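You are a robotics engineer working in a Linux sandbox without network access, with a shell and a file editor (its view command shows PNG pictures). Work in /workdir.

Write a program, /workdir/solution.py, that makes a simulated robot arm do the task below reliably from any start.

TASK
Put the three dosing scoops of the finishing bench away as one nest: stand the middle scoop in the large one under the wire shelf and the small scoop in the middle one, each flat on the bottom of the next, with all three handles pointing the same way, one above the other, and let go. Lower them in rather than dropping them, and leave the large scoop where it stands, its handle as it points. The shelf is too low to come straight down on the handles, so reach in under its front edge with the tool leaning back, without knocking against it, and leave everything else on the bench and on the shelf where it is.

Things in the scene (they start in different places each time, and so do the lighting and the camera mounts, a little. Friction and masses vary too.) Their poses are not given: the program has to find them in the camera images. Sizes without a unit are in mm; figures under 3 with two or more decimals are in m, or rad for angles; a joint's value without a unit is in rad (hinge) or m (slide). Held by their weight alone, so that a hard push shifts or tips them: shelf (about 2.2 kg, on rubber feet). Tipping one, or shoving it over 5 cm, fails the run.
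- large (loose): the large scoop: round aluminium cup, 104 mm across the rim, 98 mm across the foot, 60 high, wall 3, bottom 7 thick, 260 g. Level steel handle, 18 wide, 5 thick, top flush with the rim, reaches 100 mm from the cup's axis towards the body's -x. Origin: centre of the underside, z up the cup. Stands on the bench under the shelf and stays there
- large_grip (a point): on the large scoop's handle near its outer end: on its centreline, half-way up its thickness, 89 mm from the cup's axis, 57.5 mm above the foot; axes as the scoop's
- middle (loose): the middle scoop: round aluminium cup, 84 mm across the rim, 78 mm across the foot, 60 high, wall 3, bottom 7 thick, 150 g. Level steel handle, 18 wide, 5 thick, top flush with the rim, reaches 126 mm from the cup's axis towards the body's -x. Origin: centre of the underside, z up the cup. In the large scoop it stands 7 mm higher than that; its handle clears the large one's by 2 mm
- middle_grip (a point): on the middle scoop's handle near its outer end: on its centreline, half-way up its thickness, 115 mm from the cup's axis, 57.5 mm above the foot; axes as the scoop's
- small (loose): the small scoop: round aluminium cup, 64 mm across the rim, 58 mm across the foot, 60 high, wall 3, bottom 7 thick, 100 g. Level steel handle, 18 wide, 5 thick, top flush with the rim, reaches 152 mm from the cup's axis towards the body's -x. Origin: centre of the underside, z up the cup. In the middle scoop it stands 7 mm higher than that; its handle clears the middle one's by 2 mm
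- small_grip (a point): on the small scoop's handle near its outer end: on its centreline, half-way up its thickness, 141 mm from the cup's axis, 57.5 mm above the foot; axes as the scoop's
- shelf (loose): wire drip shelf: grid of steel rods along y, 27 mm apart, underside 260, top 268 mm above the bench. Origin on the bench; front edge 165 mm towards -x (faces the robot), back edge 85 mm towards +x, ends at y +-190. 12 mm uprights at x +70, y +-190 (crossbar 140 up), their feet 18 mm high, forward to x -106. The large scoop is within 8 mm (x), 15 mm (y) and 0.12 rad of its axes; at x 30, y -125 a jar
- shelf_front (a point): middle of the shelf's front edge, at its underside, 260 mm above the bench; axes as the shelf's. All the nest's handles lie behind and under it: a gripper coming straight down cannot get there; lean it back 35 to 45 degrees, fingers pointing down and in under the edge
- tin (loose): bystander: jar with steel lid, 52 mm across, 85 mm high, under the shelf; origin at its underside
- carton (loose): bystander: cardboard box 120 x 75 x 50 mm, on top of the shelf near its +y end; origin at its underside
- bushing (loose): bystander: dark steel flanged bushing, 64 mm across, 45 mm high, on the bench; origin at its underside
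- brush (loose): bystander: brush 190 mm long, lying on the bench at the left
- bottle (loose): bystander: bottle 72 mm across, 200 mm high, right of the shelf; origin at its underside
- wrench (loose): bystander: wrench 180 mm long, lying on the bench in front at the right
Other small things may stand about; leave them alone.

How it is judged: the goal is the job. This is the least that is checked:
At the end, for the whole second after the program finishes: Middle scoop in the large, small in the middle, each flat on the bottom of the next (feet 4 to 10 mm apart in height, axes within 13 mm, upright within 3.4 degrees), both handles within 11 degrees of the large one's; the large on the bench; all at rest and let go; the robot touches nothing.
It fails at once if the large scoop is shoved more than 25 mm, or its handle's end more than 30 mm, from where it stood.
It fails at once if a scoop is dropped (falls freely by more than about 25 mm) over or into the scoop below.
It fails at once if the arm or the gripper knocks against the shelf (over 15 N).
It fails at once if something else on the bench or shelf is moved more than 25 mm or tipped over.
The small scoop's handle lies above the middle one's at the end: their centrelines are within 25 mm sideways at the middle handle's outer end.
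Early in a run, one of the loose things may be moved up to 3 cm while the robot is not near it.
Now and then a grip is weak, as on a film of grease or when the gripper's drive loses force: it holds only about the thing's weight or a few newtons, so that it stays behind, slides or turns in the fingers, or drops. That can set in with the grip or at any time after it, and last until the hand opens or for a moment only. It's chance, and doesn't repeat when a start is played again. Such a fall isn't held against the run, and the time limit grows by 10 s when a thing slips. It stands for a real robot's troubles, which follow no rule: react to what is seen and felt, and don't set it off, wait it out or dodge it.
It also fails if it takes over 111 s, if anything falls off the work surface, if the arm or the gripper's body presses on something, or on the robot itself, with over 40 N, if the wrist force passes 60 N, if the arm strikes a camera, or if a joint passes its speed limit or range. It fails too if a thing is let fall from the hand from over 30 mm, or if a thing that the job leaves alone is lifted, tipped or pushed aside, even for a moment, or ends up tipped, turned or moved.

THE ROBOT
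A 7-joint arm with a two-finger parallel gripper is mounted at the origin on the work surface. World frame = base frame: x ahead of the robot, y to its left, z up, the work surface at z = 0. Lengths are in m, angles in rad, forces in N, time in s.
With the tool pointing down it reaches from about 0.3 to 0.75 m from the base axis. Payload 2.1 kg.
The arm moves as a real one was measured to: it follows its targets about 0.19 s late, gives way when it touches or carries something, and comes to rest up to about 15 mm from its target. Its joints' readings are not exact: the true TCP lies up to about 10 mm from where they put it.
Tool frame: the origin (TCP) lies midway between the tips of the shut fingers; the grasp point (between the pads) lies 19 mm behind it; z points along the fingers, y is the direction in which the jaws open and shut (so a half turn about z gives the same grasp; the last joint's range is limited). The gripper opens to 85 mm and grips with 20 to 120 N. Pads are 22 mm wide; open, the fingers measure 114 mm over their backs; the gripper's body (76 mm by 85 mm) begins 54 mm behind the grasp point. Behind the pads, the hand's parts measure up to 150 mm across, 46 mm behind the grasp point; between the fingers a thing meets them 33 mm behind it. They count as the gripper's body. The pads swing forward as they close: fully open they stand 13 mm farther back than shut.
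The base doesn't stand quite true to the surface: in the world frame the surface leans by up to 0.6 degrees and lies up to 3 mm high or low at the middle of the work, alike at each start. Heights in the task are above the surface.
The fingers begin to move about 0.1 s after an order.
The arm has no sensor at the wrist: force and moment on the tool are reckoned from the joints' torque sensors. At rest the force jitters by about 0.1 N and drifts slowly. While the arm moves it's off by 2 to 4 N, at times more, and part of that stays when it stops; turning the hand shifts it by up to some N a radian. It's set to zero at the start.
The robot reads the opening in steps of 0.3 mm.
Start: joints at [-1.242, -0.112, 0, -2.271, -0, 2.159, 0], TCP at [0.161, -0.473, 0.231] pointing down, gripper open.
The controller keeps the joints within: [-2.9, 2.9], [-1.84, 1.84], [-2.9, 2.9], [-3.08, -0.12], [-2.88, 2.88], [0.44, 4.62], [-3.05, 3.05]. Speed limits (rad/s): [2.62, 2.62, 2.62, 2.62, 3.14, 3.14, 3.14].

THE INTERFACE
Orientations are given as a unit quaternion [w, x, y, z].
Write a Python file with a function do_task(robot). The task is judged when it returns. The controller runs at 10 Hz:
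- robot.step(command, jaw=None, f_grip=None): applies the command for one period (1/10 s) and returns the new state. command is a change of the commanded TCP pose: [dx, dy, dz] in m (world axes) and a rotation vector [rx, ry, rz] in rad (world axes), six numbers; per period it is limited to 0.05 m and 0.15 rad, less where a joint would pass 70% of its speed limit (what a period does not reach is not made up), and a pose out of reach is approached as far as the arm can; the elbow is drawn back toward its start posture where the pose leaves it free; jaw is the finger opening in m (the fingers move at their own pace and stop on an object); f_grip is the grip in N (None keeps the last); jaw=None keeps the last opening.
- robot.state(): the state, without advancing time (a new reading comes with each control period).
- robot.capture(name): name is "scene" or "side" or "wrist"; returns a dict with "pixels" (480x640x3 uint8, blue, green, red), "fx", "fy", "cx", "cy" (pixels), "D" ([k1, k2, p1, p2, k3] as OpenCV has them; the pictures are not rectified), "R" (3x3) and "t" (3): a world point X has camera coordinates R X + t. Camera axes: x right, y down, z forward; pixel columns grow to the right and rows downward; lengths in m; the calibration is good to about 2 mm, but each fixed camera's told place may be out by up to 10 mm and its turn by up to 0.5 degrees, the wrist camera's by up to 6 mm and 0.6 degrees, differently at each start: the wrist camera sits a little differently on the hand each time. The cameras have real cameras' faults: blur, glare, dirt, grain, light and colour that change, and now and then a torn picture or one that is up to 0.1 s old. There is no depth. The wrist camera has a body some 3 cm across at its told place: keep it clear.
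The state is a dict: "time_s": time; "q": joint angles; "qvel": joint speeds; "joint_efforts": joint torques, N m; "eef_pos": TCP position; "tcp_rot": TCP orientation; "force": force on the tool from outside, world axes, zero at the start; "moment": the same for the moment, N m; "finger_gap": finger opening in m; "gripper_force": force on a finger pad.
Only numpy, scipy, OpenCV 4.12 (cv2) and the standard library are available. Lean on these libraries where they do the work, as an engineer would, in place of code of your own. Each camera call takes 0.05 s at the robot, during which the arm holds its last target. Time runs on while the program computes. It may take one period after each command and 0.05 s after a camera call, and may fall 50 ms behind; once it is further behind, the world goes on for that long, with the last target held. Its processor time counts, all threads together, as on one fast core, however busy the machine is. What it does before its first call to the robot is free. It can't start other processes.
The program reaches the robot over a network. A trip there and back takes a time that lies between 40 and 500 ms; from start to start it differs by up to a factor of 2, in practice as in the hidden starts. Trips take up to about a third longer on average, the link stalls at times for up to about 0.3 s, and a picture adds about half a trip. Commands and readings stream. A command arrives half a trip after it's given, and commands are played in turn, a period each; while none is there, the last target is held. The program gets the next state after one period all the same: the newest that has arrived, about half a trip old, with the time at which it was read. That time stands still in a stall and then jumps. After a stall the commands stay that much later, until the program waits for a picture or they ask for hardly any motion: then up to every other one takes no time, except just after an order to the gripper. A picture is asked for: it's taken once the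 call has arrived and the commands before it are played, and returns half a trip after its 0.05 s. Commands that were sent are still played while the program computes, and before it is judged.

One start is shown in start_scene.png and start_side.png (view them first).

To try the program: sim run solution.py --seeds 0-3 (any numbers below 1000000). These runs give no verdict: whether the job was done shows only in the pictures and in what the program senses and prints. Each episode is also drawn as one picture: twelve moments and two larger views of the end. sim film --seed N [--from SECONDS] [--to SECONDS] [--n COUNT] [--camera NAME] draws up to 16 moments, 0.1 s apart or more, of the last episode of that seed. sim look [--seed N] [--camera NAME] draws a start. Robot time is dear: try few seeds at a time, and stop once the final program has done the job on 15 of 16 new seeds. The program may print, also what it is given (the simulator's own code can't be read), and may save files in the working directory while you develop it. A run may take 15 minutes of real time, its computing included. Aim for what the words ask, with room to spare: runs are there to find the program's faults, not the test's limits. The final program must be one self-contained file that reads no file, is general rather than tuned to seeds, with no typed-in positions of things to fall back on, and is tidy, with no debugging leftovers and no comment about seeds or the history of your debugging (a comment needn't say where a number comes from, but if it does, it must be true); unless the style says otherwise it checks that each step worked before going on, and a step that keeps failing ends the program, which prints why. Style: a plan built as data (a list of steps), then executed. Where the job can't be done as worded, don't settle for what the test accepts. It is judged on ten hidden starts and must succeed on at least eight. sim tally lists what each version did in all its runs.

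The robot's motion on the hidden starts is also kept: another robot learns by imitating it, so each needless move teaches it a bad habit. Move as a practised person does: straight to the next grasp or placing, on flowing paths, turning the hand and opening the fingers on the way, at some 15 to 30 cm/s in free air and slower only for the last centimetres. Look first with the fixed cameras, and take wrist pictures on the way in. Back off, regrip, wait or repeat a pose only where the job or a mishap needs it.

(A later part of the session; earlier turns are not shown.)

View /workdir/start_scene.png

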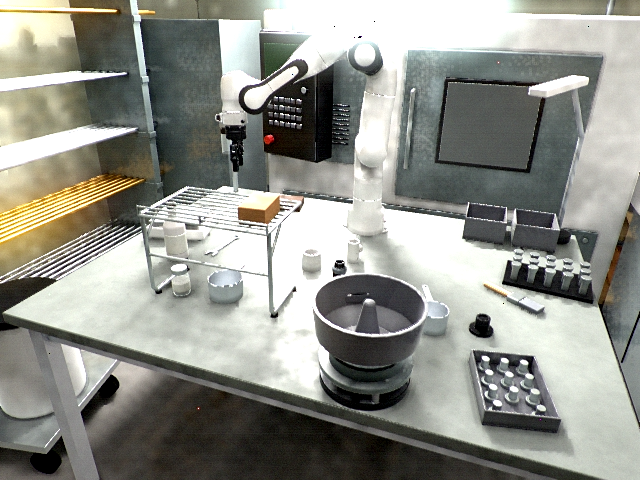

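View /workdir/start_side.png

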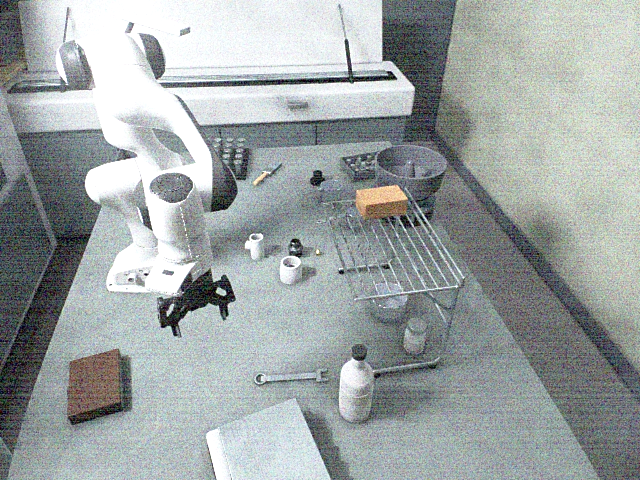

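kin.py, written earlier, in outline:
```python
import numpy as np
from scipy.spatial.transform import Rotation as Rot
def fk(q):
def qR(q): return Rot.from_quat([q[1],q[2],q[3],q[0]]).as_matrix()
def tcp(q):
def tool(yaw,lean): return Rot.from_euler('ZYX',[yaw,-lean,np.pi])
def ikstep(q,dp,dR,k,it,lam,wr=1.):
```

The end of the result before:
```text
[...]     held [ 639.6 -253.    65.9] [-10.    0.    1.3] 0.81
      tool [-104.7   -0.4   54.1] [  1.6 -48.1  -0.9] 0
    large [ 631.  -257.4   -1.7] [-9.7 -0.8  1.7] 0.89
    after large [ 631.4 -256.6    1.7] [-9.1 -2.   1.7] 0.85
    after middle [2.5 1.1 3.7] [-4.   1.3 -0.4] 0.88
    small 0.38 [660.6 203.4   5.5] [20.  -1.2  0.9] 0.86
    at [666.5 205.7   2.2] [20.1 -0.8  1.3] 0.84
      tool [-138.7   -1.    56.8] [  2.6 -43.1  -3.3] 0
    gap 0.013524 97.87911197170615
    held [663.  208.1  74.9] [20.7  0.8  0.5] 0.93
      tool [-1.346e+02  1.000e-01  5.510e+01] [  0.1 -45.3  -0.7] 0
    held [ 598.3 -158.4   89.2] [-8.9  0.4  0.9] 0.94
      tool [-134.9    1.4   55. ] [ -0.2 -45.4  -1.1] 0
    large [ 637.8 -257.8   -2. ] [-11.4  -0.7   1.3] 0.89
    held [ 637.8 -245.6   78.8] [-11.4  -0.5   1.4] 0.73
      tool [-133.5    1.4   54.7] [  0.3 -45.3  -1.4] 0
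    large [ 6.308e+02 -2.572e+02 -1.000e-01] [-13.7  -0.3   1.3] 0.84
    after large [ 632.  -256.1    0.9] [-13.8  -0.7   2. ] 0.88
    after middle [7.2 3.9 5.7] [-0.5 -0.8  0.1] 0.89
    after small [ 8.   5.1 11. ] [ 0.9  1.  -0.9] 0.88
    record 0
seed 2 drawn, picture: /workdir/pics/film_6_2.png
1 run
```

View /workdir/pics/film_6_2.png

```bash
cd /workdir; cat > show.py <<'E'
import pickle,sys,cv2,numpy as np
d=pickle.load(open(f'data/r_{sys.argv[1]}.pkl','rb'));ims=[]
for p in d['pics']:
    if p['name']=='wrist':
        c=p['cam']['pixels'][170:370,200:440];v=cv2.resize(cv2.convertScaleAbs(c,alpha=125/c[:100].mean()),None,fx=2,fy=2,interpolation=cv2.INTER_CUBIC)
        cv2.putText(v,f"{p['tag']} {p['s']['time_s']:.1f}",(5,20),0,.6,(0,255,255),1);ims.append(v)
ims=ims[1:]
while len(ims)%4: ims.append(ims[0]*0)
cv2.imwrite('v.png',np.vstack([np.hstack(ims[i:i+4]) for i in range(0,len(ims),4)]))
E
cat > lg.py <<'E'
import pickle,sys,numpy as np
from kin import *
np.set_printoptions(precision=1,suppress=True,linewidth=220,floatmode='fixed')
d=pickle.load(open(f'data/r_{sys.argv[1]}.pkl','rb'));a,b=float(sys.argv[2]),float(sys.argv[3])
tags={p['i']:p['tag'] for p in d['pics']}
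f=lambda v,p=1:' '.join(f'{x:6.{p}f}' for x in v)
for i,l in enumerate(d['log']):
    s=l['s']
    if a<=s['time_s']<=b:
        if i in tags: print('--',tags[i])
        g,bias=l['note'];e=(Rot.from_matrix(qR(s['tcp_rot']))*tool(g[3],g[4]).inv()).as_rotvec()
        print(f"{s['time_s']:5.2f}",f(g[:3]*1e3,0),'|',f((s['eef_pos']-g[:3])*1e3),'|',f(np.degrees(e)),'| b',f(bias[:3]*1e3),'| F',f(s['force']),'M',f(s['moment'],2),f"{s['finger_gap']*1e3:.1f} {s['gripper_force']:.0f} q4 {s['q'][3]:.2f}")
E
python3 show.py 0; python3 lg.py 0 6 23
```

View /workdir/v.png

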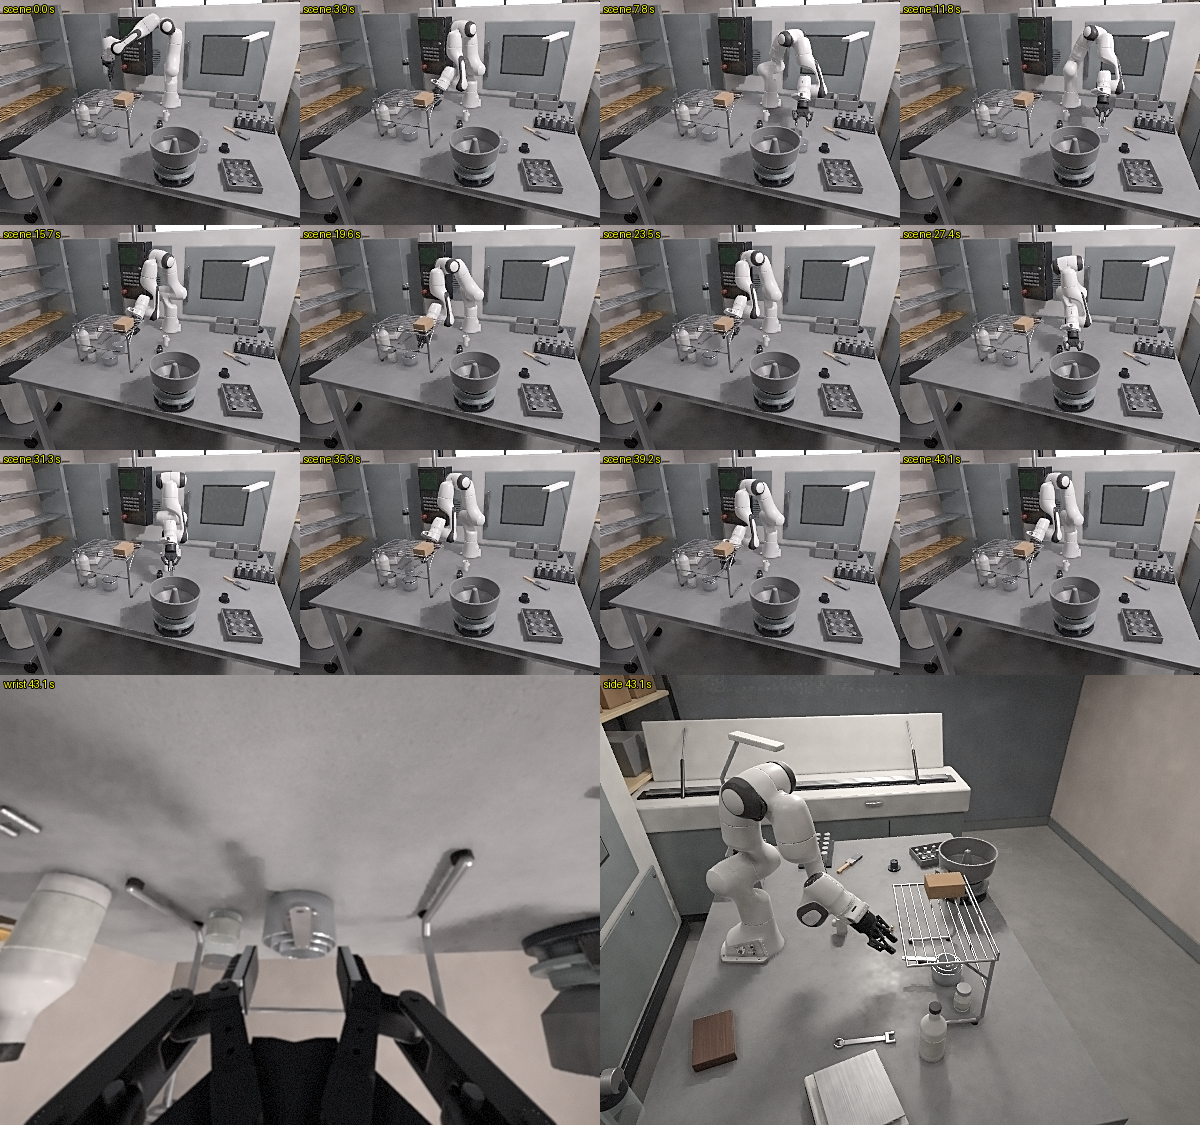

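```text
 6.06    469    322    108 |    2.6  -74.6    6.5 |    0.0   -0.9   -1.7 | b    5.9   -5.5   -2.0 | F   -0.4    0.4    0.1 M  -0.07   0.95  -0.02 54.9 0 q4 -2.65
 6.15    469    328    108 |    1.7  -62.0    5.6 |   -0.1   -0.9   -1.4 | b    6.2   -5.4   -2.5 | F   -0.5    0.9    0.3 M  -0.09   0.96  -0.03 54.9 0 q4 -2.61
 6.22    468    331    108 |    1.0  -51.3    4.9 |   -0.1   -0.8   -1.1 | b    6.5   -5.6   -2.9 | F   -0.0    0.5    1.0 M  -0.13   0.99   0.03 54.9 0 q4 -2.57
 6.36    468    331    108 |    0.1  -28.3    3.0 |   -0.1   -0.7   -0.6 | b    6.7   -5.4   -3.2 | F   -1.7    0.6   -0.3 M  -0.00   0.92  -0.08 54.9 0 q4 -2.51
 6.43    468    331    108 |    0.2  -19.5    1.9 |   -0.2   -0.6   -0.4 | b    6.8   -5.5   -3.2 | F   -1.6    0.8    0.7 M  -0.09   0.94  -0.08 54.9 0 q4 -2.48
 6.55    468    331    108 |    1.1  -11.0    0.1 |   -0.2   -0.5   -0.3 | b    6.8   -5.5   -3.2 | F   -1.3    0.7    0.7 M  -0.11   0.94  -0.06 54.9 0 q4 -2.45
-- middle_pre
 7.04    469    331    107 |    5.6   -9.4   -2.4 |   -0.9   -0.4   -0.2 | b    6.5   -5.4   -2.9 | F   -1.5    1.4    1.0 M  -0.20   0.93  -0.15 54.9 0 q4 -2.43
 7.15    470    330    105 |    4.3   -8.5   -0.5 |   -0.9   -0.4   -0.2 | b    4.8   -2.6   -2.1 | F   -1.7    1.5    0.9 M  -0.18   0.93  -0.15 54.9 0 q4 -2.43
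 7.24    472    328    101 |    1.8   -7.0    3.3 |   -1.0   -0.4   -0.2 | b    3.7   -0.6   -1.6 | F   -2.2    1.4    0.9 M  -0.17   0.92  -0.19 54.9 0 q4 -2.43
 7.34    476    326     96 |   -1.5   -5.3    8.5 |   -1.1   -0.4   -0.2 | b    2.8    0.7   -1.2 | F   -2.2    1.8    0.5 M  -0.17   0.90  -0.22 54.9 0 q4 -2.43
 7.43    480    324     89 |   -5.8   -2.9   14.7 |   -1.2   -0.2   -0.2 | b    2.2    1.8   -0.9 | F   -1.3    1.8    1.1 M  -0.19   0.93  -0.14 54.9 0 q4 -2.43
 7.54    484    322     82 |  -10.1   -1.0   20.2 |   -1.0    0.0   -0.4 | b    1.7    2.5   -0.4 | F   -1.9    1.0    0.7 M  -0.14   0.90  -0.14 54.9 0 q4 -2.43
 7.65    488    321     76 |  -12.1    0.3   23.7 |   -0.7    0.2   -0.5 | b    1.4    2.9    0.3 | F   -2.2    0.9    0.6 M  -0.12   0.91  -0.15 54.9 0 q4 -2.43
 7.71    490    321     71 |  -12.6    0.8   26.6 |   -0.5    0.2   -0.5 | b    1.2    3.8    0.1 | F   -1.3    0.9    0.3 M  -0.08   0.91  -0.07 54.9 0 q4 -2.43
 7.84    492    321     67 |   -8.8   -0.4   23.4 |   -0.3    0.2   -0.6 | b    0.8    4.3   -0.1 | F   -1.3    1.1    1.0 M  -0.18   0.93  -0.12 54.9 0 q4 -2.43
 7.93    493    322     64 |   -6.6   -2.5   20.5 |   -0.3    0.2   -0.7 | b    0.2    4.5   -0.4 | F   -1.3    0.7    1.5 M  -0.23   0.93  -0.13 54.9 0 q4 -2.43
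 8.05    494    322     62 |   -4.7   -4.0   15.1 |   -0.3    0.2   -0.7 | b   -0.3    4.9   -0.7 | F   -0.5    2.3    1.4 M  -0.27   0.96  -0.12 54.9 0 q4 -2.43
 8.12    495    322     60 |   -4.4   -4.3   12.0 |   -0.3    0.3   -0.6 | b   -0.4    5.4   -0.6 | F   -1.6    1.1    2.0 M  -0.28   0.95  -0.18 54.9 0 q4 -2.43
 8.22    495    322     60 |   -4.0   -3.9    7.8 |   -0.4    0.3   -0.5 | b   -0.2    6.0   -0.5 | F   -1.4    0.6    0.4 M  -0.16   0.93  -0.13 54.9 0 q4 -2.43
 8.35    495    322     60 |   -3.6   -2.7    4.1 |   -0.3    0.2   -0.4 | b    0.3    6.5   -0.3 | F   -1.2    1.0    1.0 M  -0.19   0.96  -0.12 54.9 0 q4 -2.43
 8.43    495    322     60 |   -3.1   -1.9    2.8 |   -0.3    0.1   -0.3 | b    0.7    6.6   -0.2 | F   -0.1    0.7    1.0 M  -0.18   0.98  -0.01 54.9 0 q4 -2.43
 8.54    495    322     60 |   -2.3   -0.7    1.7 |   -0.2   -0.1   -0.3 | b    1.0    6.5   -0.1 | F   -1.2    0.2    0.4 M  -0.14   0.94  -0.09 54.9 0 q4 -2.43
 8.64    495    322     60 |   -1.3    0.1    1.6 |   -0.1   -0.2   -0.2 | b    1.0    6.2   -0.2 | F   -1.3   -0.4    0.7 M  -0.15   0.95  -0.09 54.9 0 q4 -2.43
 8.72    495    322     60 |   -0.5    0.9    1.8 |   -0.0   -0.2   -0.2 | b    0.8    5.8   -0.4 | F   -1.5    0.3   -0.0 M  -0.10   0.91  -0.12 54.9 0 q4 -2.43
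 8.85    495    322     60 |    0.7    1.7    2.3 |    0.1   -0.2   -0.1 | b    0.9    5.8   -0.9 | F   -1.0    0.4    0.8 M  -0.17   0.94  -0.08 54.9 0 q4 -2.43
-- middle_at
 9.21    495    322     60 |    3.0    3.4    2.3 |    0.2   -0.3   -0.1 | b    0.7    5.5   -1.4 | F   -1.7    0.0    0.2 M  -0.10   0.90  -0.13 54.9 0 q4 -2.43
 9.30    495    322     60 |    3.1    3.4    2.0 |    0.2   -0.3   -0.1 | b    0.7    5.5   -1.4 | F   -1.6    0.1    0.1 M  -0.10   0.92  -0.11 54.9 0 q4 -2.43
 9.42    495    322     60 |    3.2    3.5    1.8 |    0.2   -0.3   -0.1 | b    0.7    5.5   -1.4 | F   -1.8    0.1    0.3 M  -0.13   0.92  -0.13 45.5 0 q4 -2.43
 9.52    495    322     60 |    3.7    3.6    1.7 |    0.3   -0.3   -0.1 | b    0.7    5.5   -1.4 | F   -1.9   -0.1    0.7 M  -0.14   0.92  -0.15 30.6 0 q4 -2.43
 9.62    495    322     60 |    4.1    3.5    1.7 |    0.3   -0.3   -0.1 | b    0.7    5.5   -1.4 | F   -2.3   -0.1    1.7 M  -0.22   0.79  -0.21 16.0 51 q4 -2.44
 9.62    495    322     60 |    4.1    3.5    1.7 |    0.3   -0.3   -0.1 | b    0.7    5.5   -1.4 | F   -2.3   -0.1    1.7 M  -0.22   0.79  -0.21 16.0 51 q4 -2.44
 9.79    495    322     60 |    4.3    3.7    2.0 |    0.3   -0.3   -0.0 | b    0.7    5.5   -1.4 | F   -1.6    0.5    1.5 M  -0.26   0.91  -0.17 14.1 98 q4 -2.44
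 9.90    495    322     60 |    4.2    3.7    1.9 |    0.3   -0.4   -0.0 | b    0.7    5.5   -1.4 | F   -1.5    0.4    1.1 M  -0.22   0.89  -0.17 14.1 98 q4 -2.44
10.01    495    322     61 |    4.2    3.7    1.3 |    0.3   -0.4   -0.0 | b    0.7    5.5   -1.4 | F   -1.7    0.3    1.2 M  -0.24   0.91  -0.17 14.1 98 q4 -2.44
10.10    495    322     63 |    4.1    3.7   -1.3 |    0.3   -0.4   -0.0 | b   -0.1    4.8   -1.7 | F   -1.7    0.4    1.0 M  -0.22   0.91  -0.17 14.1 98 q4 -2.44
10.20    495    322     69 |    4.1    3.7   -7.0 |    0.3   -0.3   -0.0 | b   -0.8    4.2   -2.1 | F   -1.6    0.3    0.9 M  -0.22   0.93  -0.16 14.1 98 q4 -2.45
10.28    495    322     78 |    4.1    3.7  -15.9 |    0.3   -0.3   -0.0 | b   -1.3    3.7   -2.2 | F   -1.4    0.4    0.6 M  -0.20   0.94  -0.16 14.1 98 q4 -2.45
10.38    495    322     90 |    3.9    3.5  -27.8 |    0.2   -0.3   -0.0 | b   -1.7    3.3   -2.2 | F   -1.5    0.7    0.2 M  -0.14   1.01  -0.09 14.1 98 q4 -2.45
10.50    495    322    103 |    4.0    2.9  -40.5 |    0.0   -0.3    0.0 | b   -2.0    3.1   -2.3 | F   -2.0    0.7   -1.3 M  -0.06   1.10  -0.12 14.1 98 q4 -2.45
10.60    495    322    116 |    4.6    2.6  -51.7 |   -0.4   -0.3    0.2 | b   -2.3    2.9   -2.5 | F   -1.5    0.5   -2.0 M  -0.12   1.31  -0.10 14.1 98 q4 -2.45
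10.68    495    322    127 |    5.2    2.6  -58.9 |   -0.6   -0.4    0.3 | b   -2.8    2.8   -2.5 | F   -0.5    2.0   -2.8 M  -0.17   1.44  -0.07 14.1 98 q4 -2.46
10.80    495    322    134 |    6.7    2.4  -55.8 |   -0.6   -0.5   -0.0 | b   -3.4    2.6   -2.6 | F   -0.8    1.0   -1.7 M  -0.19   1.42  -0.08 14.1 98 q4 -2.46
10.91    495    322    138 |    7.8    2.2  -45.3 |   -0.6   -0.8   -0.3 | b   -4.3    2.3   -2.7 | F   -0.5    0.6   -2.0 M  -0.14   1.36  -0.08 14.1 98 q4 -2.46
10.99    495    322    140 |    7.8    3.0  -34.7 |   -0.4   -0.8   -0.4 | b   -5.4    2.1   -2.7 | F   -0.7   -0.1   -1.9 M  -0.08   1.31  -0.08 14.1 98 q4 -2.46
11.12    495    322    140 |    6.1    4.8  -19.7 |   -0.0   -0.7   -0.3 | b   -6.2    1.6   -2.7 | F   -1.3    1.6   -0.6 M  -0.18   1.29  -0.12 14.1 98 q4 -2.47
11.21    495    322    140 |    4.1    5.6  -12.4 |    0.2   -0.5   -0.2 | b   -6.7    0.9   -2.8 | F   -1.1    0.5   -0.5 M  -0.17   1.31  -0.08 14.1 98 q4 -2.47
11.31    495    322    140 |    2.0    5.6   -8.3 |    0.4   -0.2   -0.1 | b   -6.7    0.2   -2.9 | F   -0.8    0.7   -0.7 M  -0.17   1.33  -0.06 14.1 98 q4 -2.48
-- middle_lift
11.72    495    319    140 |   -2.4    1.8   -8.5 |   -0.1    0.3   -0.1 | b   -6.4   -0.4   -2.8 | F   -0.2    1.2   -1.1 M  -0.21   1.36  -0.04 14.1 98 q4 -2.50
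11.82    495    312    140 |   -2.4    8.4   -8.4 |   -0.1    0.3    0.1 | b   -6.0   -0.1   -1.1 | F    0.2    1.4   -0.6 M  -0.25   1.40  -0.00 14.1 98 q4 -2.50
11.92    495    300    139 |   -2.2   20.3   -8.2 |   -0.1    0.3    0.3 | b   -5.6    0.2    0.2 | F    0.1    1.5   -0.3 M  -0.23   1.39   0.03 14.1 98 q4 -2.50
12.02    494    282    139 |   -1.6   35.7   -8.1 |   -0.2    0.4    0.6 | b   -5.3    0.2    1.3 | F   -0.1    1.9   -1.0 M  -0.18   1.38   0.02 14.1 98 q4 -2.50
12.10    494    260    139 |   -1.0   53.9   -8.0 |   -0.3    0.5    0.9 | b   -5.0    0.3    2.3 | F   -1.3    2.5   -1.7 M  -0.14   1.31  -0.13 14.1 98 q4 -2.51
12.21    494    236    138 |   -0.8   70.9   -8.0 |   -0.7    0.7    1.5 | b   -4.9    0.6    3.2 | F   -0.9    2.0   -1.9 M  -0.05   1.37   0.00 14.1 98 q4 -2.52
12.32    493    211    138 |    1.0   80.0   -7.1 |   -1.2    0.6    1.8 | b   -4.6    0.6    4.3 | F   -1.4    2.4   -1.0 M  -0.06   1.37   0.02 14.1 98 q4 -2.56
12.41    493    186    137 |    3.7   87.0   -6.3 |   -1.6    0.4    1.9 | b   -4.7    0.5    5.4 | F   -1.2    2.3   -1.7 M  -0.01   1.32  -0.03 14.1 98 q4 -2.59
12.52    492    162    137 |    7.1   83.2   -5.7 |   -2.1    0.4    1.6 | b   -5.2    0.4    6.2 | F   -0.1    2.1   -1.6 M  -0.07   1.36  -0.03 14.1 98 q4 -2.64
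12.62    492    137    136 |    9.1   79.8   -5.2 |   -2.4    0.5    1.4 | b   -6.2    0.5    7.0 | F   -1.9    2.0   -0.3 M  -0.17   1.32  -0.22 14.1 98 q4 -2.69
12.72    491    113    136 |    9.6   77.2   -4.5 |   -2.4    0.6    1.3 | b   -7.4    0.3    7.8 | F    0.1    1.8   -1.7 M  -0.05   1.34  -0.07 14.1 98 q4 -2.74
12.82    491     88    135 |    8.6   74.0   -3.8 |   -2.1    0.8    1.3 | b   -8.5    0.2    8.5 | F   -1.9    2.3   -1.1 M  -0.09   1.29  -0.22 14.1 98 q4 -2.79
12.91    490     63    135 |    7.1   78.3   -3.2 |   -1.9    1.0    1.5 | b   -9.3    0.2    9.1 | F   -0.7    0.8   -1.1 M  -0.06   1.34  -0.08 14.1 98 q4 -2.82
13.03    490     39    134 |    4.2   75.2   -2.7 |   -1.4    1.2    1.7 | b   -9.8    0.3    9.6 | F    0.0    2.4   -1.4 M  -0.04   1.36  -0.05 14.1 98 q4 -2.87
13.12    490     15    134 |    1.5   75.2   -2.1 |   -1.0    1.4    2.0 | b   -9.8    0.5   10.1 | F   -1.6    1.7   -1.3 M  -0.04   1.31  -0.15 14.1 98 q4 -2.90
13.21    490     -8    133 |   -1.2   77.9   -1.5 |   -0.6    1.7    2.4 | b   -9.6    0.6   10.5 | F   -0.6    2.0   -1.0 M  -0.08   1.36  -0.09 14.1 98 q4 -2.93
13.31    492    -30    133 |   -5.0   75.5   -0.6 |   -0.2    2.1    2.8 | b   -9.3    0.7   10.8 | F   -1.1    2.1   -1.2 M  -0.09   1.35  -0.15 14.1 98 q4 -2.95
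13.43    494    -51    133 |   -9.6   68.8    0.7 |    0.3    2.5    3.1 | b   -8.8    0.9   10.9 | F   -1.5    1.4   -1.9 M  -0.02   1.33  -0.17 14.1 98 q4 -2.96
13.52    498    -71    132 |  -13.7   68.1    2.4 |    0.8    2.9    3.6 | b   -8.0    0.7   10.8 | F   -1.2    1.3   -1.1 M  -0.11   1.41  -0.16 14.1 98 q4 -2.97
13.61    501    -91    132 |  -18.4   68.5    5.3 |    1.5    3.1    4.0 | b   -7.1    0.6   10.5 | F   -0.0    1.7   -1.4 M  -0.07   1.35  -0.12 14.1 98 q4 -2.97
13.71    504   -108    132 |  -23.6   67.1    8.7 |    2.2    2.9    4.1 | b   -5.8    0.7    9.6 | F   -2.3    0.9   -1.9 M   0.02   1.37  -0.17 14.1 98 q4 -2.96
13.82    507   -122    132 |  -25.9   59.6   12.1 |    2.8    2.3    3.6 | b   -4.0    1.1    8.3 | F   -0.6    0.9   -1.2 M   0.00   1.45  -0.05 14.1 98 q4 -2.95
13.91    509   -132    132 |  -25.4   53.9   13.7 |    2.8    1.8    3.1 | b   -2.0    1.7    6.5 | F   -0.7    1.3   -2.1 M   0.11   1.39  -0.07 14.1 98 q4 -2.93
14.02    510   -137    132 |  -22.4   38.7   14.1 |    2.4    1.1    2.0 | b   -0.2    2.1    4.7 | F   -1.6    0.4   -1.5 M   0.08   1.40  -0.17 14.1 98 q4 -2.90
14.12    510   -139    132 |  -18.6   24.1   12.3 |    1.8    0.7    1.0 | b    1.4    2.7    3.1 | F   -1.4    1.7   -1.5 M   0.06   1.40  -0.27 14.1 98 q4 -2.88
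14.22    510   -139    132 |  -14.2   11.8    8.2 |    1.2    0.5    0.3 | b    2.7    3.1    2.0 | F   -1.3    1.6   -1.1 M   0.05   1.43  -0.27 14.1 98 q4 -2.85
14.32    510   -139    132 |  -10.7    6.1    3.4 |    0.8    0.7    0.2 | b    3.6    3.6    1.6 | F   -0.6    1.8   -0.6 M   0.02   1.49  -0.21 14.1 98 q4 -2.83
14.43    510   -139    132 |   -8.1    4.6   -1.2 |    0.7    0.9    0.3 | b    4.3    3.7    1.9 | F   -0.7    1.0   -1.1 M   0.10   1.48  -0.13 14.1 98 q4 -2.82
-- middle_view
14.86    510   -140    132 |   -2.8    9.0   -7.8 |    1.8    1.0    0.8 | b    4.6    3.5    3.0 | F   -1.6    0.8   -1.0 M   0.11   1.45  -0.13 14.1 98 q4 -2.80
14.92    511   -142    131 |   -3.3   10.9   -7.6 |    1.8    1.0    0.8 | b    5.3    1.1    5.0 | F   -1.4    0.8   -1.1 M   0.10   1.45  -0.13 14.1 98 q4 -2.80
15.04    512   -147    131 |   -3.9   15.6   -7.2 |    1.8    0.9    1.0 | b    5.8   -0.6    6.5 | F   -1.8    1.3   -0.7 M   0.08   1.44  -0.18 14.1 98 q4 -2.80
15.15    514   -154    130 |   -4.7   22.2   -7.0 |    1.7    0.7    1.1 | b    6.0   -1.8    7.5 | F   -2.3    1.6   -0.6 M   0.11   1.46  -0.17 14.1 98 q4 -2.79
15.26    516   -164    129 |   -5.7   28.5   -5.9 |    1.4    0.4    1.2 | b    5.9   -2.5    8.4 | F   -0.5    1.8   -1.6 M   0.17   1.46  -0.04 14.1 98 q4 -2.79
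15.35    519   -175    128 |   -7.1   35.0   -4.0 |    1.1    0.1    1.3 | b    5.4   -1.9    9.0 | F   -0.6    2.4   -1.1 M   0.14   1.50  -0.06 14.1 98 q4 -2.78
15.44    521   -187    127 |   -8.3   39.7   -1.2 |    0.9   -0.4    1.3 | b    5.2   -1.9   10.0 | F   -1.4    2.6   -0.7 M   0.12   1.50  -0.16 14.1 98 q4 -2.78
15.55    524   -198    126 |   -9.0   40.5    2.5 |    0.6   -1.0    0.8 | b    5.2   -1.9   10.6 | F   -1.3    2.5   -0.1 M   0.11   1.49  -0.15 14.1 98 q4 -2.76
15.65    527   -210    124 |   -9.7   40.3    5.3 |    0.4   -1.3    0.3 | b    5.3   -1.9   10.3 | F   -1.6    2.4   -1.5 M   0.19   1.46  -0.22 14.1 98 q4 -2.75
15.74    529   -221    123 |  -10.2   40.3    7.6 |    0.2   -1.4    0.0 | b    5.4   -1.8    9.5 | F   -1.4    2.3   -1.6 M   0.23   1.45  -0.18 14.1 98 q4 -2.73
15.86    531   -229    122 |   -9.5   35.0    9.6 |   -0.1   -1.4   -0.1 | b    5.6   -1.9    8.4 | F   -1.0    2.0   -0.2 M   0.16   1.50  -0.14 14.1 98 q4 -2.71
15.96    533   -235    122 |   -8.6   29.2   10.1 |   -0.5   -1.2   -0.0 | b    5.8   -1.7    7.2 | F   -0.7    1.9    0.2 M   0.13   1.51  -0.14 14.1 98 q4 -2.68
16.04    533   -239    122 |   -7.5   23.2    9.6 |   -0.8   -0.9    0.1 | b    6.1   -1.6    6.1 | F   -1.2    1.7   -0.5 M   0.17   1.46  -0.18 14.1 98 q4 -2.66
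16.15    534   -240    121 |   -5.6   13.7    8.0 |   -1.1   -0.6    0.3 | b    6.5   -1.4    5.1 | F   -0.5    1.0   -1.3 M   0.22   1.44  -0.13 14.1 98 q4 -2.63
16.25    534   -240    121 |   -3.8    6.5    6.0 |   -1.2   -0.4    0.3 | b    6.8   -1.3    4.3 | F   -0.3    1.2   -1.3 M   0.22   1.45  -0.13 14.1 98 q4 -2.61
16.36    534   -240    121 |   -1.9    2.0    3.8 |   -1.1   -0.3    0.3 | b    7.1   -1.1    3.8 | F   -0.9    1.6   -1.1 M   0.19   1.45  -0.18 14.1 98 q4 -2.59
16.46    534   -240    121 |   -0.4    0.7    1.9 |   -0.8   -0.2    0.2 | b    7.1   -1.0    3.6 | F   -0.6    1.9   -0.6 M   0.16   1.48  -0.15 14.1 98 q4 -2.59
16.55    534   -240    121 |    0.7    1.2    0.5 |   -0.4   -0.2    0.2 | b    7.0   -1.2    3.7 | F   -0.4    1.1   -0.1 M   0.15   1.51  -0.08 14.1 98 q4 -2.58
16.65    534   -240    121 |    1.7    2.3   -0.5 |    0.0   -0.2    0.1 | b    6.8   -1.5    3.5 | F   -1.1    0.9   -0.8 M   0.21   1.46  -0.10 14.1 98 q4 -2.58
-- middle_hover
17.58    534   -240    121 |    2.9    3.1   -1.9 |    1.2   -0.2   -0.2 | b    6.4   -2.1    3.7 | F   -1.3    0.7   -1.6 M   0.26   1.42  -0.11 14.1 98 q4 -2.58
17.68    533   -240    121 |    3.4    3.2   -1.5 |    1.2   -0.2   -0.3 | b    5.8   -2.7    4.2 | F   -1.1    0.7   -1.7 M   0.26   1.42  -0.10 14.1 98 q4 -2.58
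17.77    532   -240    120 |    4.5    3.4   -0.7 |    1.2   -0.2   -0.3 | b    5.3   -3.2    4.5 | F   -1.4    0.8   -1.2 M   0.21   1.42  -0.13 14.1 98 q4 -2.58
17.88    531   -240    118 |    5.8    3.6    1.0 |    1.2   -0.1   -0.2 | b    5.0   -3.6    4.8 | F   -1.5    0.9   -1.3 M   0.23   1.43  -0.13 14.1 98 q4 -2.58
17.98    529   -240    115 |    6.8    3.3    4.2 |    1.1   -0.1   -0.1 | b    4.8   -3.9    5.1 | F   -1.1    1.1   -0.8 M   0.19   1.45  -0.11 14.1 98 q4 -2.58
18.07    528   -240    110 |    7.5    2.5    8.6 |    0.9   -0.1    0.1 | b    4.6   -4.1    5.3 | F   -0.6    1.1   -0.0 M   0.14   1.50  -0.07 14.1 98 q4 -2.58
18.18    528   -240    105 |    7.5    1.2   14.2 |    0.6   -0.1    0.3 | b    4.6   -4.0    5.5 | F   -0.1    1.9   -0.1 M   0.12   1.49  -0.10 14.1 98 q4 -2.58
18.26    528   -240     99 |    7.1    0.4   19.8 |    0.3   -0.1    0.5 | b    4.5   -3.8    5.6 | F   -0.1    2.5    0.5 M   0.06   1.49  -0.13 14.1 98 q4 -2.58
18.38    528   -240     93 |    5.8   -0.8   22.7 |    0.1    0.1    0.7 | b    4.3   -3.6    5.8 | F   -0.5    2.0    0.6 M   0.06   1.48  -0.13 14.1 98 q4 -2.58
18.49    528   -240     87 |    4.5   -1.5   23.5 |    0.0    0.5    0.7 | b    3.8   -3.3    6.1 | F   -0.6    1.2   -0.5 M   0.16   1.45  -0.10 14.1 98 q4 -2.58
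18.59    528   -240     81 |    3.6   -1.3   22.8 |    0.0    0.9    0.6 | b    3.1   -3.1    6.2 | F   -0.8    1.5   -0.4 M   0.14   1.46  -0.12 14.1 98 q4 -2.58
18.68    528   -240     76 |    3.1   -0.7   21.9 |    0.1    1.2    0.5 | b    2.6   -3.0    6.2 | F    0.4    0.4    0.1 M   0.14   1.52   0.02 14.1 98 q4 -2.58
18.78    528   -240     71 |    2.7    0.2   20.3 |    0.1    1.2    0.4 | b    2.3   -3.0    6.2 | F   -0.5    1.9    0.3 M   0.10   1.48  -0.11 14.1 98 q4 -2.58
18.88    528   -240     68 |    2.1    1.0   18.2 |    0.2    1.2    0.4 | b    2.1   -3.2    6.2 | F   -0.9    1.4   -0.9 M   0.18   1.43  -0.12 14.1 98 q4 -2.58
18.97    528   -240     65 |    1.3    1.4   16.5 |    0.2    1.1    0.4 | b    2.0   -3.5    6.2 | F   -1.0    2.0   -0.6 M   0.15   1.44  -0.15 14.1 98 q4 -2.58
18.97    528   -240     63 |    1.3    1.4   18.9 |    0.2    1.1    0.4 | b    2.0   -3.7    6.2 | F   -1.0    2.0   -0.6 M   0.15   1.44  -0.15 14.1 98 q4 -2.58
19.19    528   -240     61 |   -1.2    2.1    9.9 |    0.3    0.7    0.3 | b    1.9   -3.9    6.2 | F   -0.1    1.7   -0.7 M   0.17   1.48  -0.08 14.1 98 q4 -2.58
19.29    528   -240     59 |   -2.1    2.3    7.6 |    0.3    0.6    0.3 | b    2.3   -4.2    6.3 | F   -0.2    1.1   -0.2 M   0.13   1.53  -0.05 14.1 98 q4 -2.58
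19.38    528   -240     59 |   -2.7    2.4    6.3 |    0.3    0.6    0.3 | b    2.8   -4.6    6.2 | F   -0.1    1.3   -1.0 M   0.18   1.48  -0.05 14.1 98 q4 -2.58
19.47    528   -240     58 |   -3.0    2.3    5.0 |    0.3    0.5    0.2 | b    3.3   -4.9    6.2 | F    0.6    1.4   -0.9 M   0.16   1.43  -0.07 14.1 98 q4 -2.58
19.58    528   -240     58 |   -3.0    2.2    3.7 |    0.3    0.4    0.2 | b    3.7   -5.2    6.3 | F   -1.5    1.2   -0.3 M   0.12   1.39  -0.21 14.1 98 q4 -2.58
19.69    528   -240     58 |   -3.0    2.0    2.7 |    0.2    0.3    0.1 | b    4.0   -5.4    6.3 | F   -1.4    0.8    0.4 M   0.13   1.30  -0.12 14.1 98 q4 -2.58
19.78    528   -240     58 |   -2.6    1.9    2.7 |    0.2    0.1    0.1 | b    4.1   -5.4    6.3 | F   -0.9    1.0    0.6 M   0.14   1.33  -0.07 14.1 98 q4 -2.58
19.88    528   -240     58 |   -2.3    1.8    2.6 |    0.1    0.0    0.1 | b    4.2   -5.5    6.3 | F   -1.2    1.1    0.1 M   0.17   1.31  -0.10 14.1 98 q4 -2.58
19.98    528   -240     58 |   -1.9    1.7    2.7 |    0.1   -0.0    0.1 | b    4.2   -5.5    6.3 | F   -0.8    1.7   -0.7 M   0.20   1.34  -0.10 14.1 98 q4 -2.58
20.09    528   -240     58 |   -1.6    1.6    2.8 |    0.1   -0.1    0.1 | b    4.1   -5.5    6.2 | F   -1.4    1.2   -1.0 M   0.24   1.33  -0.13 14.1 98 q4 -2.58
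-- middle_down
20.52    528   -240     58 |   -0.9    1.2    2.9 |    0.1   -0.4    0.1 | b    4.1   -5.5    6.0 | F   -1.4    1.1   -1.2 M   0.27   1.33  -0.12 14.1 98 q4 -2.58
20.62    528   -240     58 |   -0.8    1.2    2.9 |    0.1   -0.4    0.1 | b    4.1   -5.5    6.0 | F   -1.3    1.2   -1.4 M   0.26   1.35  -0.11 14.1 98 q4 -2.58
20.72    528   -240     58 |   -0.7    1.2    3.0 |    0.1   -0.4    0.1 | b    4.1   -5.5    6.0 | F   -1.4    1.1   -0.5 M   0.19   1.01  -0.13 21.3 0 q4 -2.58
20.82    528   -240     58 |    0.1    1.2    3.8 |    0.0   -0.6    0.1 | b    4.1   -5.5    6.0 | F   -1.4    0.8    0.0 M   0.17   0.97  -0.12 36.2 0 q4 -2.58
20.93    528   -240     58 |    0.9    0.9    4.8 |   -0.0   -0.7    0.1 | b    4.1   -5.5    6.0 | F   -1.5    1.7    0.0 M   0.16   0.97  -0.18 50.0 0 q4 -2.58
21.02    527   -240     59 |    1.5    0.6    4.9 |   -0.1   -0.8    0.1 | b    4.1   -5.5    6.0 | F   -0.9    2.2   -0.1 M   0.15   0.99  -0.16 50.0 0 q4 -2.58
21.12    526   -240     60 |    3.2   -0.0    4.1 |   -0.1   -0.9    0.1 | b    3.9   -5.7    5.0 | F   -1.1    2.3   -0.3 M   0.16   0.97  -0.18 50.0 0 q4 -2.58
21.23    523   -239     64 |    6.4   -0.8    1.3 |   -0.1   -1.0    0.1 | b    3.6   -5.7    4.0 | F   -1.8    1.7   -0.0 M   0.15   0.97  -0.19 50.0 0 q4 -2.58
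21.32    518   -239     69 |   11.4   -1.7   -3.4 |   -0.2   -1.1    0.1 | b    3.3   -5.6    3.2 | F   -1.1    2.1   -0.4 M   0.18   0.96  -0.17 50.0 0 q4 -2.58
21.43    512   -238     76 |   17.8   -3.1   -9.9 |   -0.2   -1.2    0.1 | b    3.0   -5.5    2.4 | F   -0.7    2.1   -0.6 M   0.19   0.97  -0.13 50.0 0 q4 -2.58
21.52    505   -237     84 |   24.9   -5.1  -17.5 |   -0.2   -1.3    0.0 | b    2.7   -5.4    1.7 | F   -0.7    1.7    0.0 M   0.16   0.97  -0.13 50.0 0 q4 -2.58
21.62    497   -235     93 |   31.0   -7.1  -25.8 |   -0.0   -1.3   -0.2 | b    2.5   -5.1    1.0 | F    0.2    1.0    0.2 M   0.15   1.02  -0.04 50.0 0 q4 -2.58
21.73    491   -234    100 |   33.8   -9.0  -31.7 |    0.1   -1.3   -0.5 | b    2.2   -4.7    0.5 | F   -0.7    1.4    0.1 M   0.13   1.04  -0.12 50.0 0 q4 -2.59
21.82    485   -234    107 |   34.8  -10.7  -34.1 |    0.1   -1.3   -0.8 | b    2.1   -4.0    0.3 | F    0.7    0.7   -1.0 M   0.23   1.01   0.01 50.0 0 q4 -2.61
21.93    481   -233    111 |   31.5  -11.6  -30.2 |   -0.1   -1.4   -1.0 | b    2.1   -3.2    0.1 | F    0.0    0.0   -0.3 M   0.21   1.01  -0.01 50.0 0 q4 -2.64
22.02    479   -233    113 |   27.7  -11.2  -25.1 |   -0.5   -1.5   -0.8 | b    2.0   -2.3   -0.2 | F   -0.6    0.3   -0.1 M   0.22   0.98  -0.05 50.0 0 q4 -2.66
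22.10    478   -233    114 |   23.6  -10.6  -20.2 |   -0.8   -1.6   -0.5 | b    1.7   -1.5   -0.7 | F   -0.6    1.5    0.8 M   0.13   1.02  -0.09 50.0 0 q4 -2.68
22.23    478   -233    114 |   16.3   -8.9  -12.9 |   -1.1   -1.4   -0.2 | b    1.4   -0.8   -1.1 | F    0.1    1.1   -0.1 M   0.20   1.00  -0.03 50.0 0 q4 -2.71
22.32    478   -233    114 |   12.0   -7.3   -8.9 |   -1.2   -1.2   -0.1 | b    1.2   -0.2   -1.4 | F   -0.6    0.4    0.0 M   0.21   0.99  -0.05 50.0 0 q4 -2.72
22.43    478   -233    114 |    9.3   -5.7   -6.6 |   -1.2   -0.9    0.0 | b    1.1    0.1   -1.6 | F   -0.8   -0.4   -0.6 M   0.27   0.95  -0.01 50.0 0 q4 -2.73
-- middle_after
22.81    478   -232    114 |    6.8   -3.1   -6.2 |   -0.7   -0.3    0.0 | b    1.0    0.1   -1.7 | F   -0.6    0.2    0.7 M   0.14   1.02  -0.04 50.0 0 q4 -2.74
22.90    479   -228    114 |    6.4   -7.0   -6.4 |   -0.7   -0.4   -0.2 | b   -0.3    0.5   -0.5 | F   -0.5    0.4    0.8 M   0.13   1.03  -0.04 50.0 0 q4 -2.74
23.00    479   -219    114 |    5.9  -15.6   -6.5 |   -0.7   -0.5   -0.5 | b   -1.3    0.9    0.6 | F   -0.7    0.3    1.1 M   0.11   1.04  -0.05 54.1 0 q4 -2.74
```

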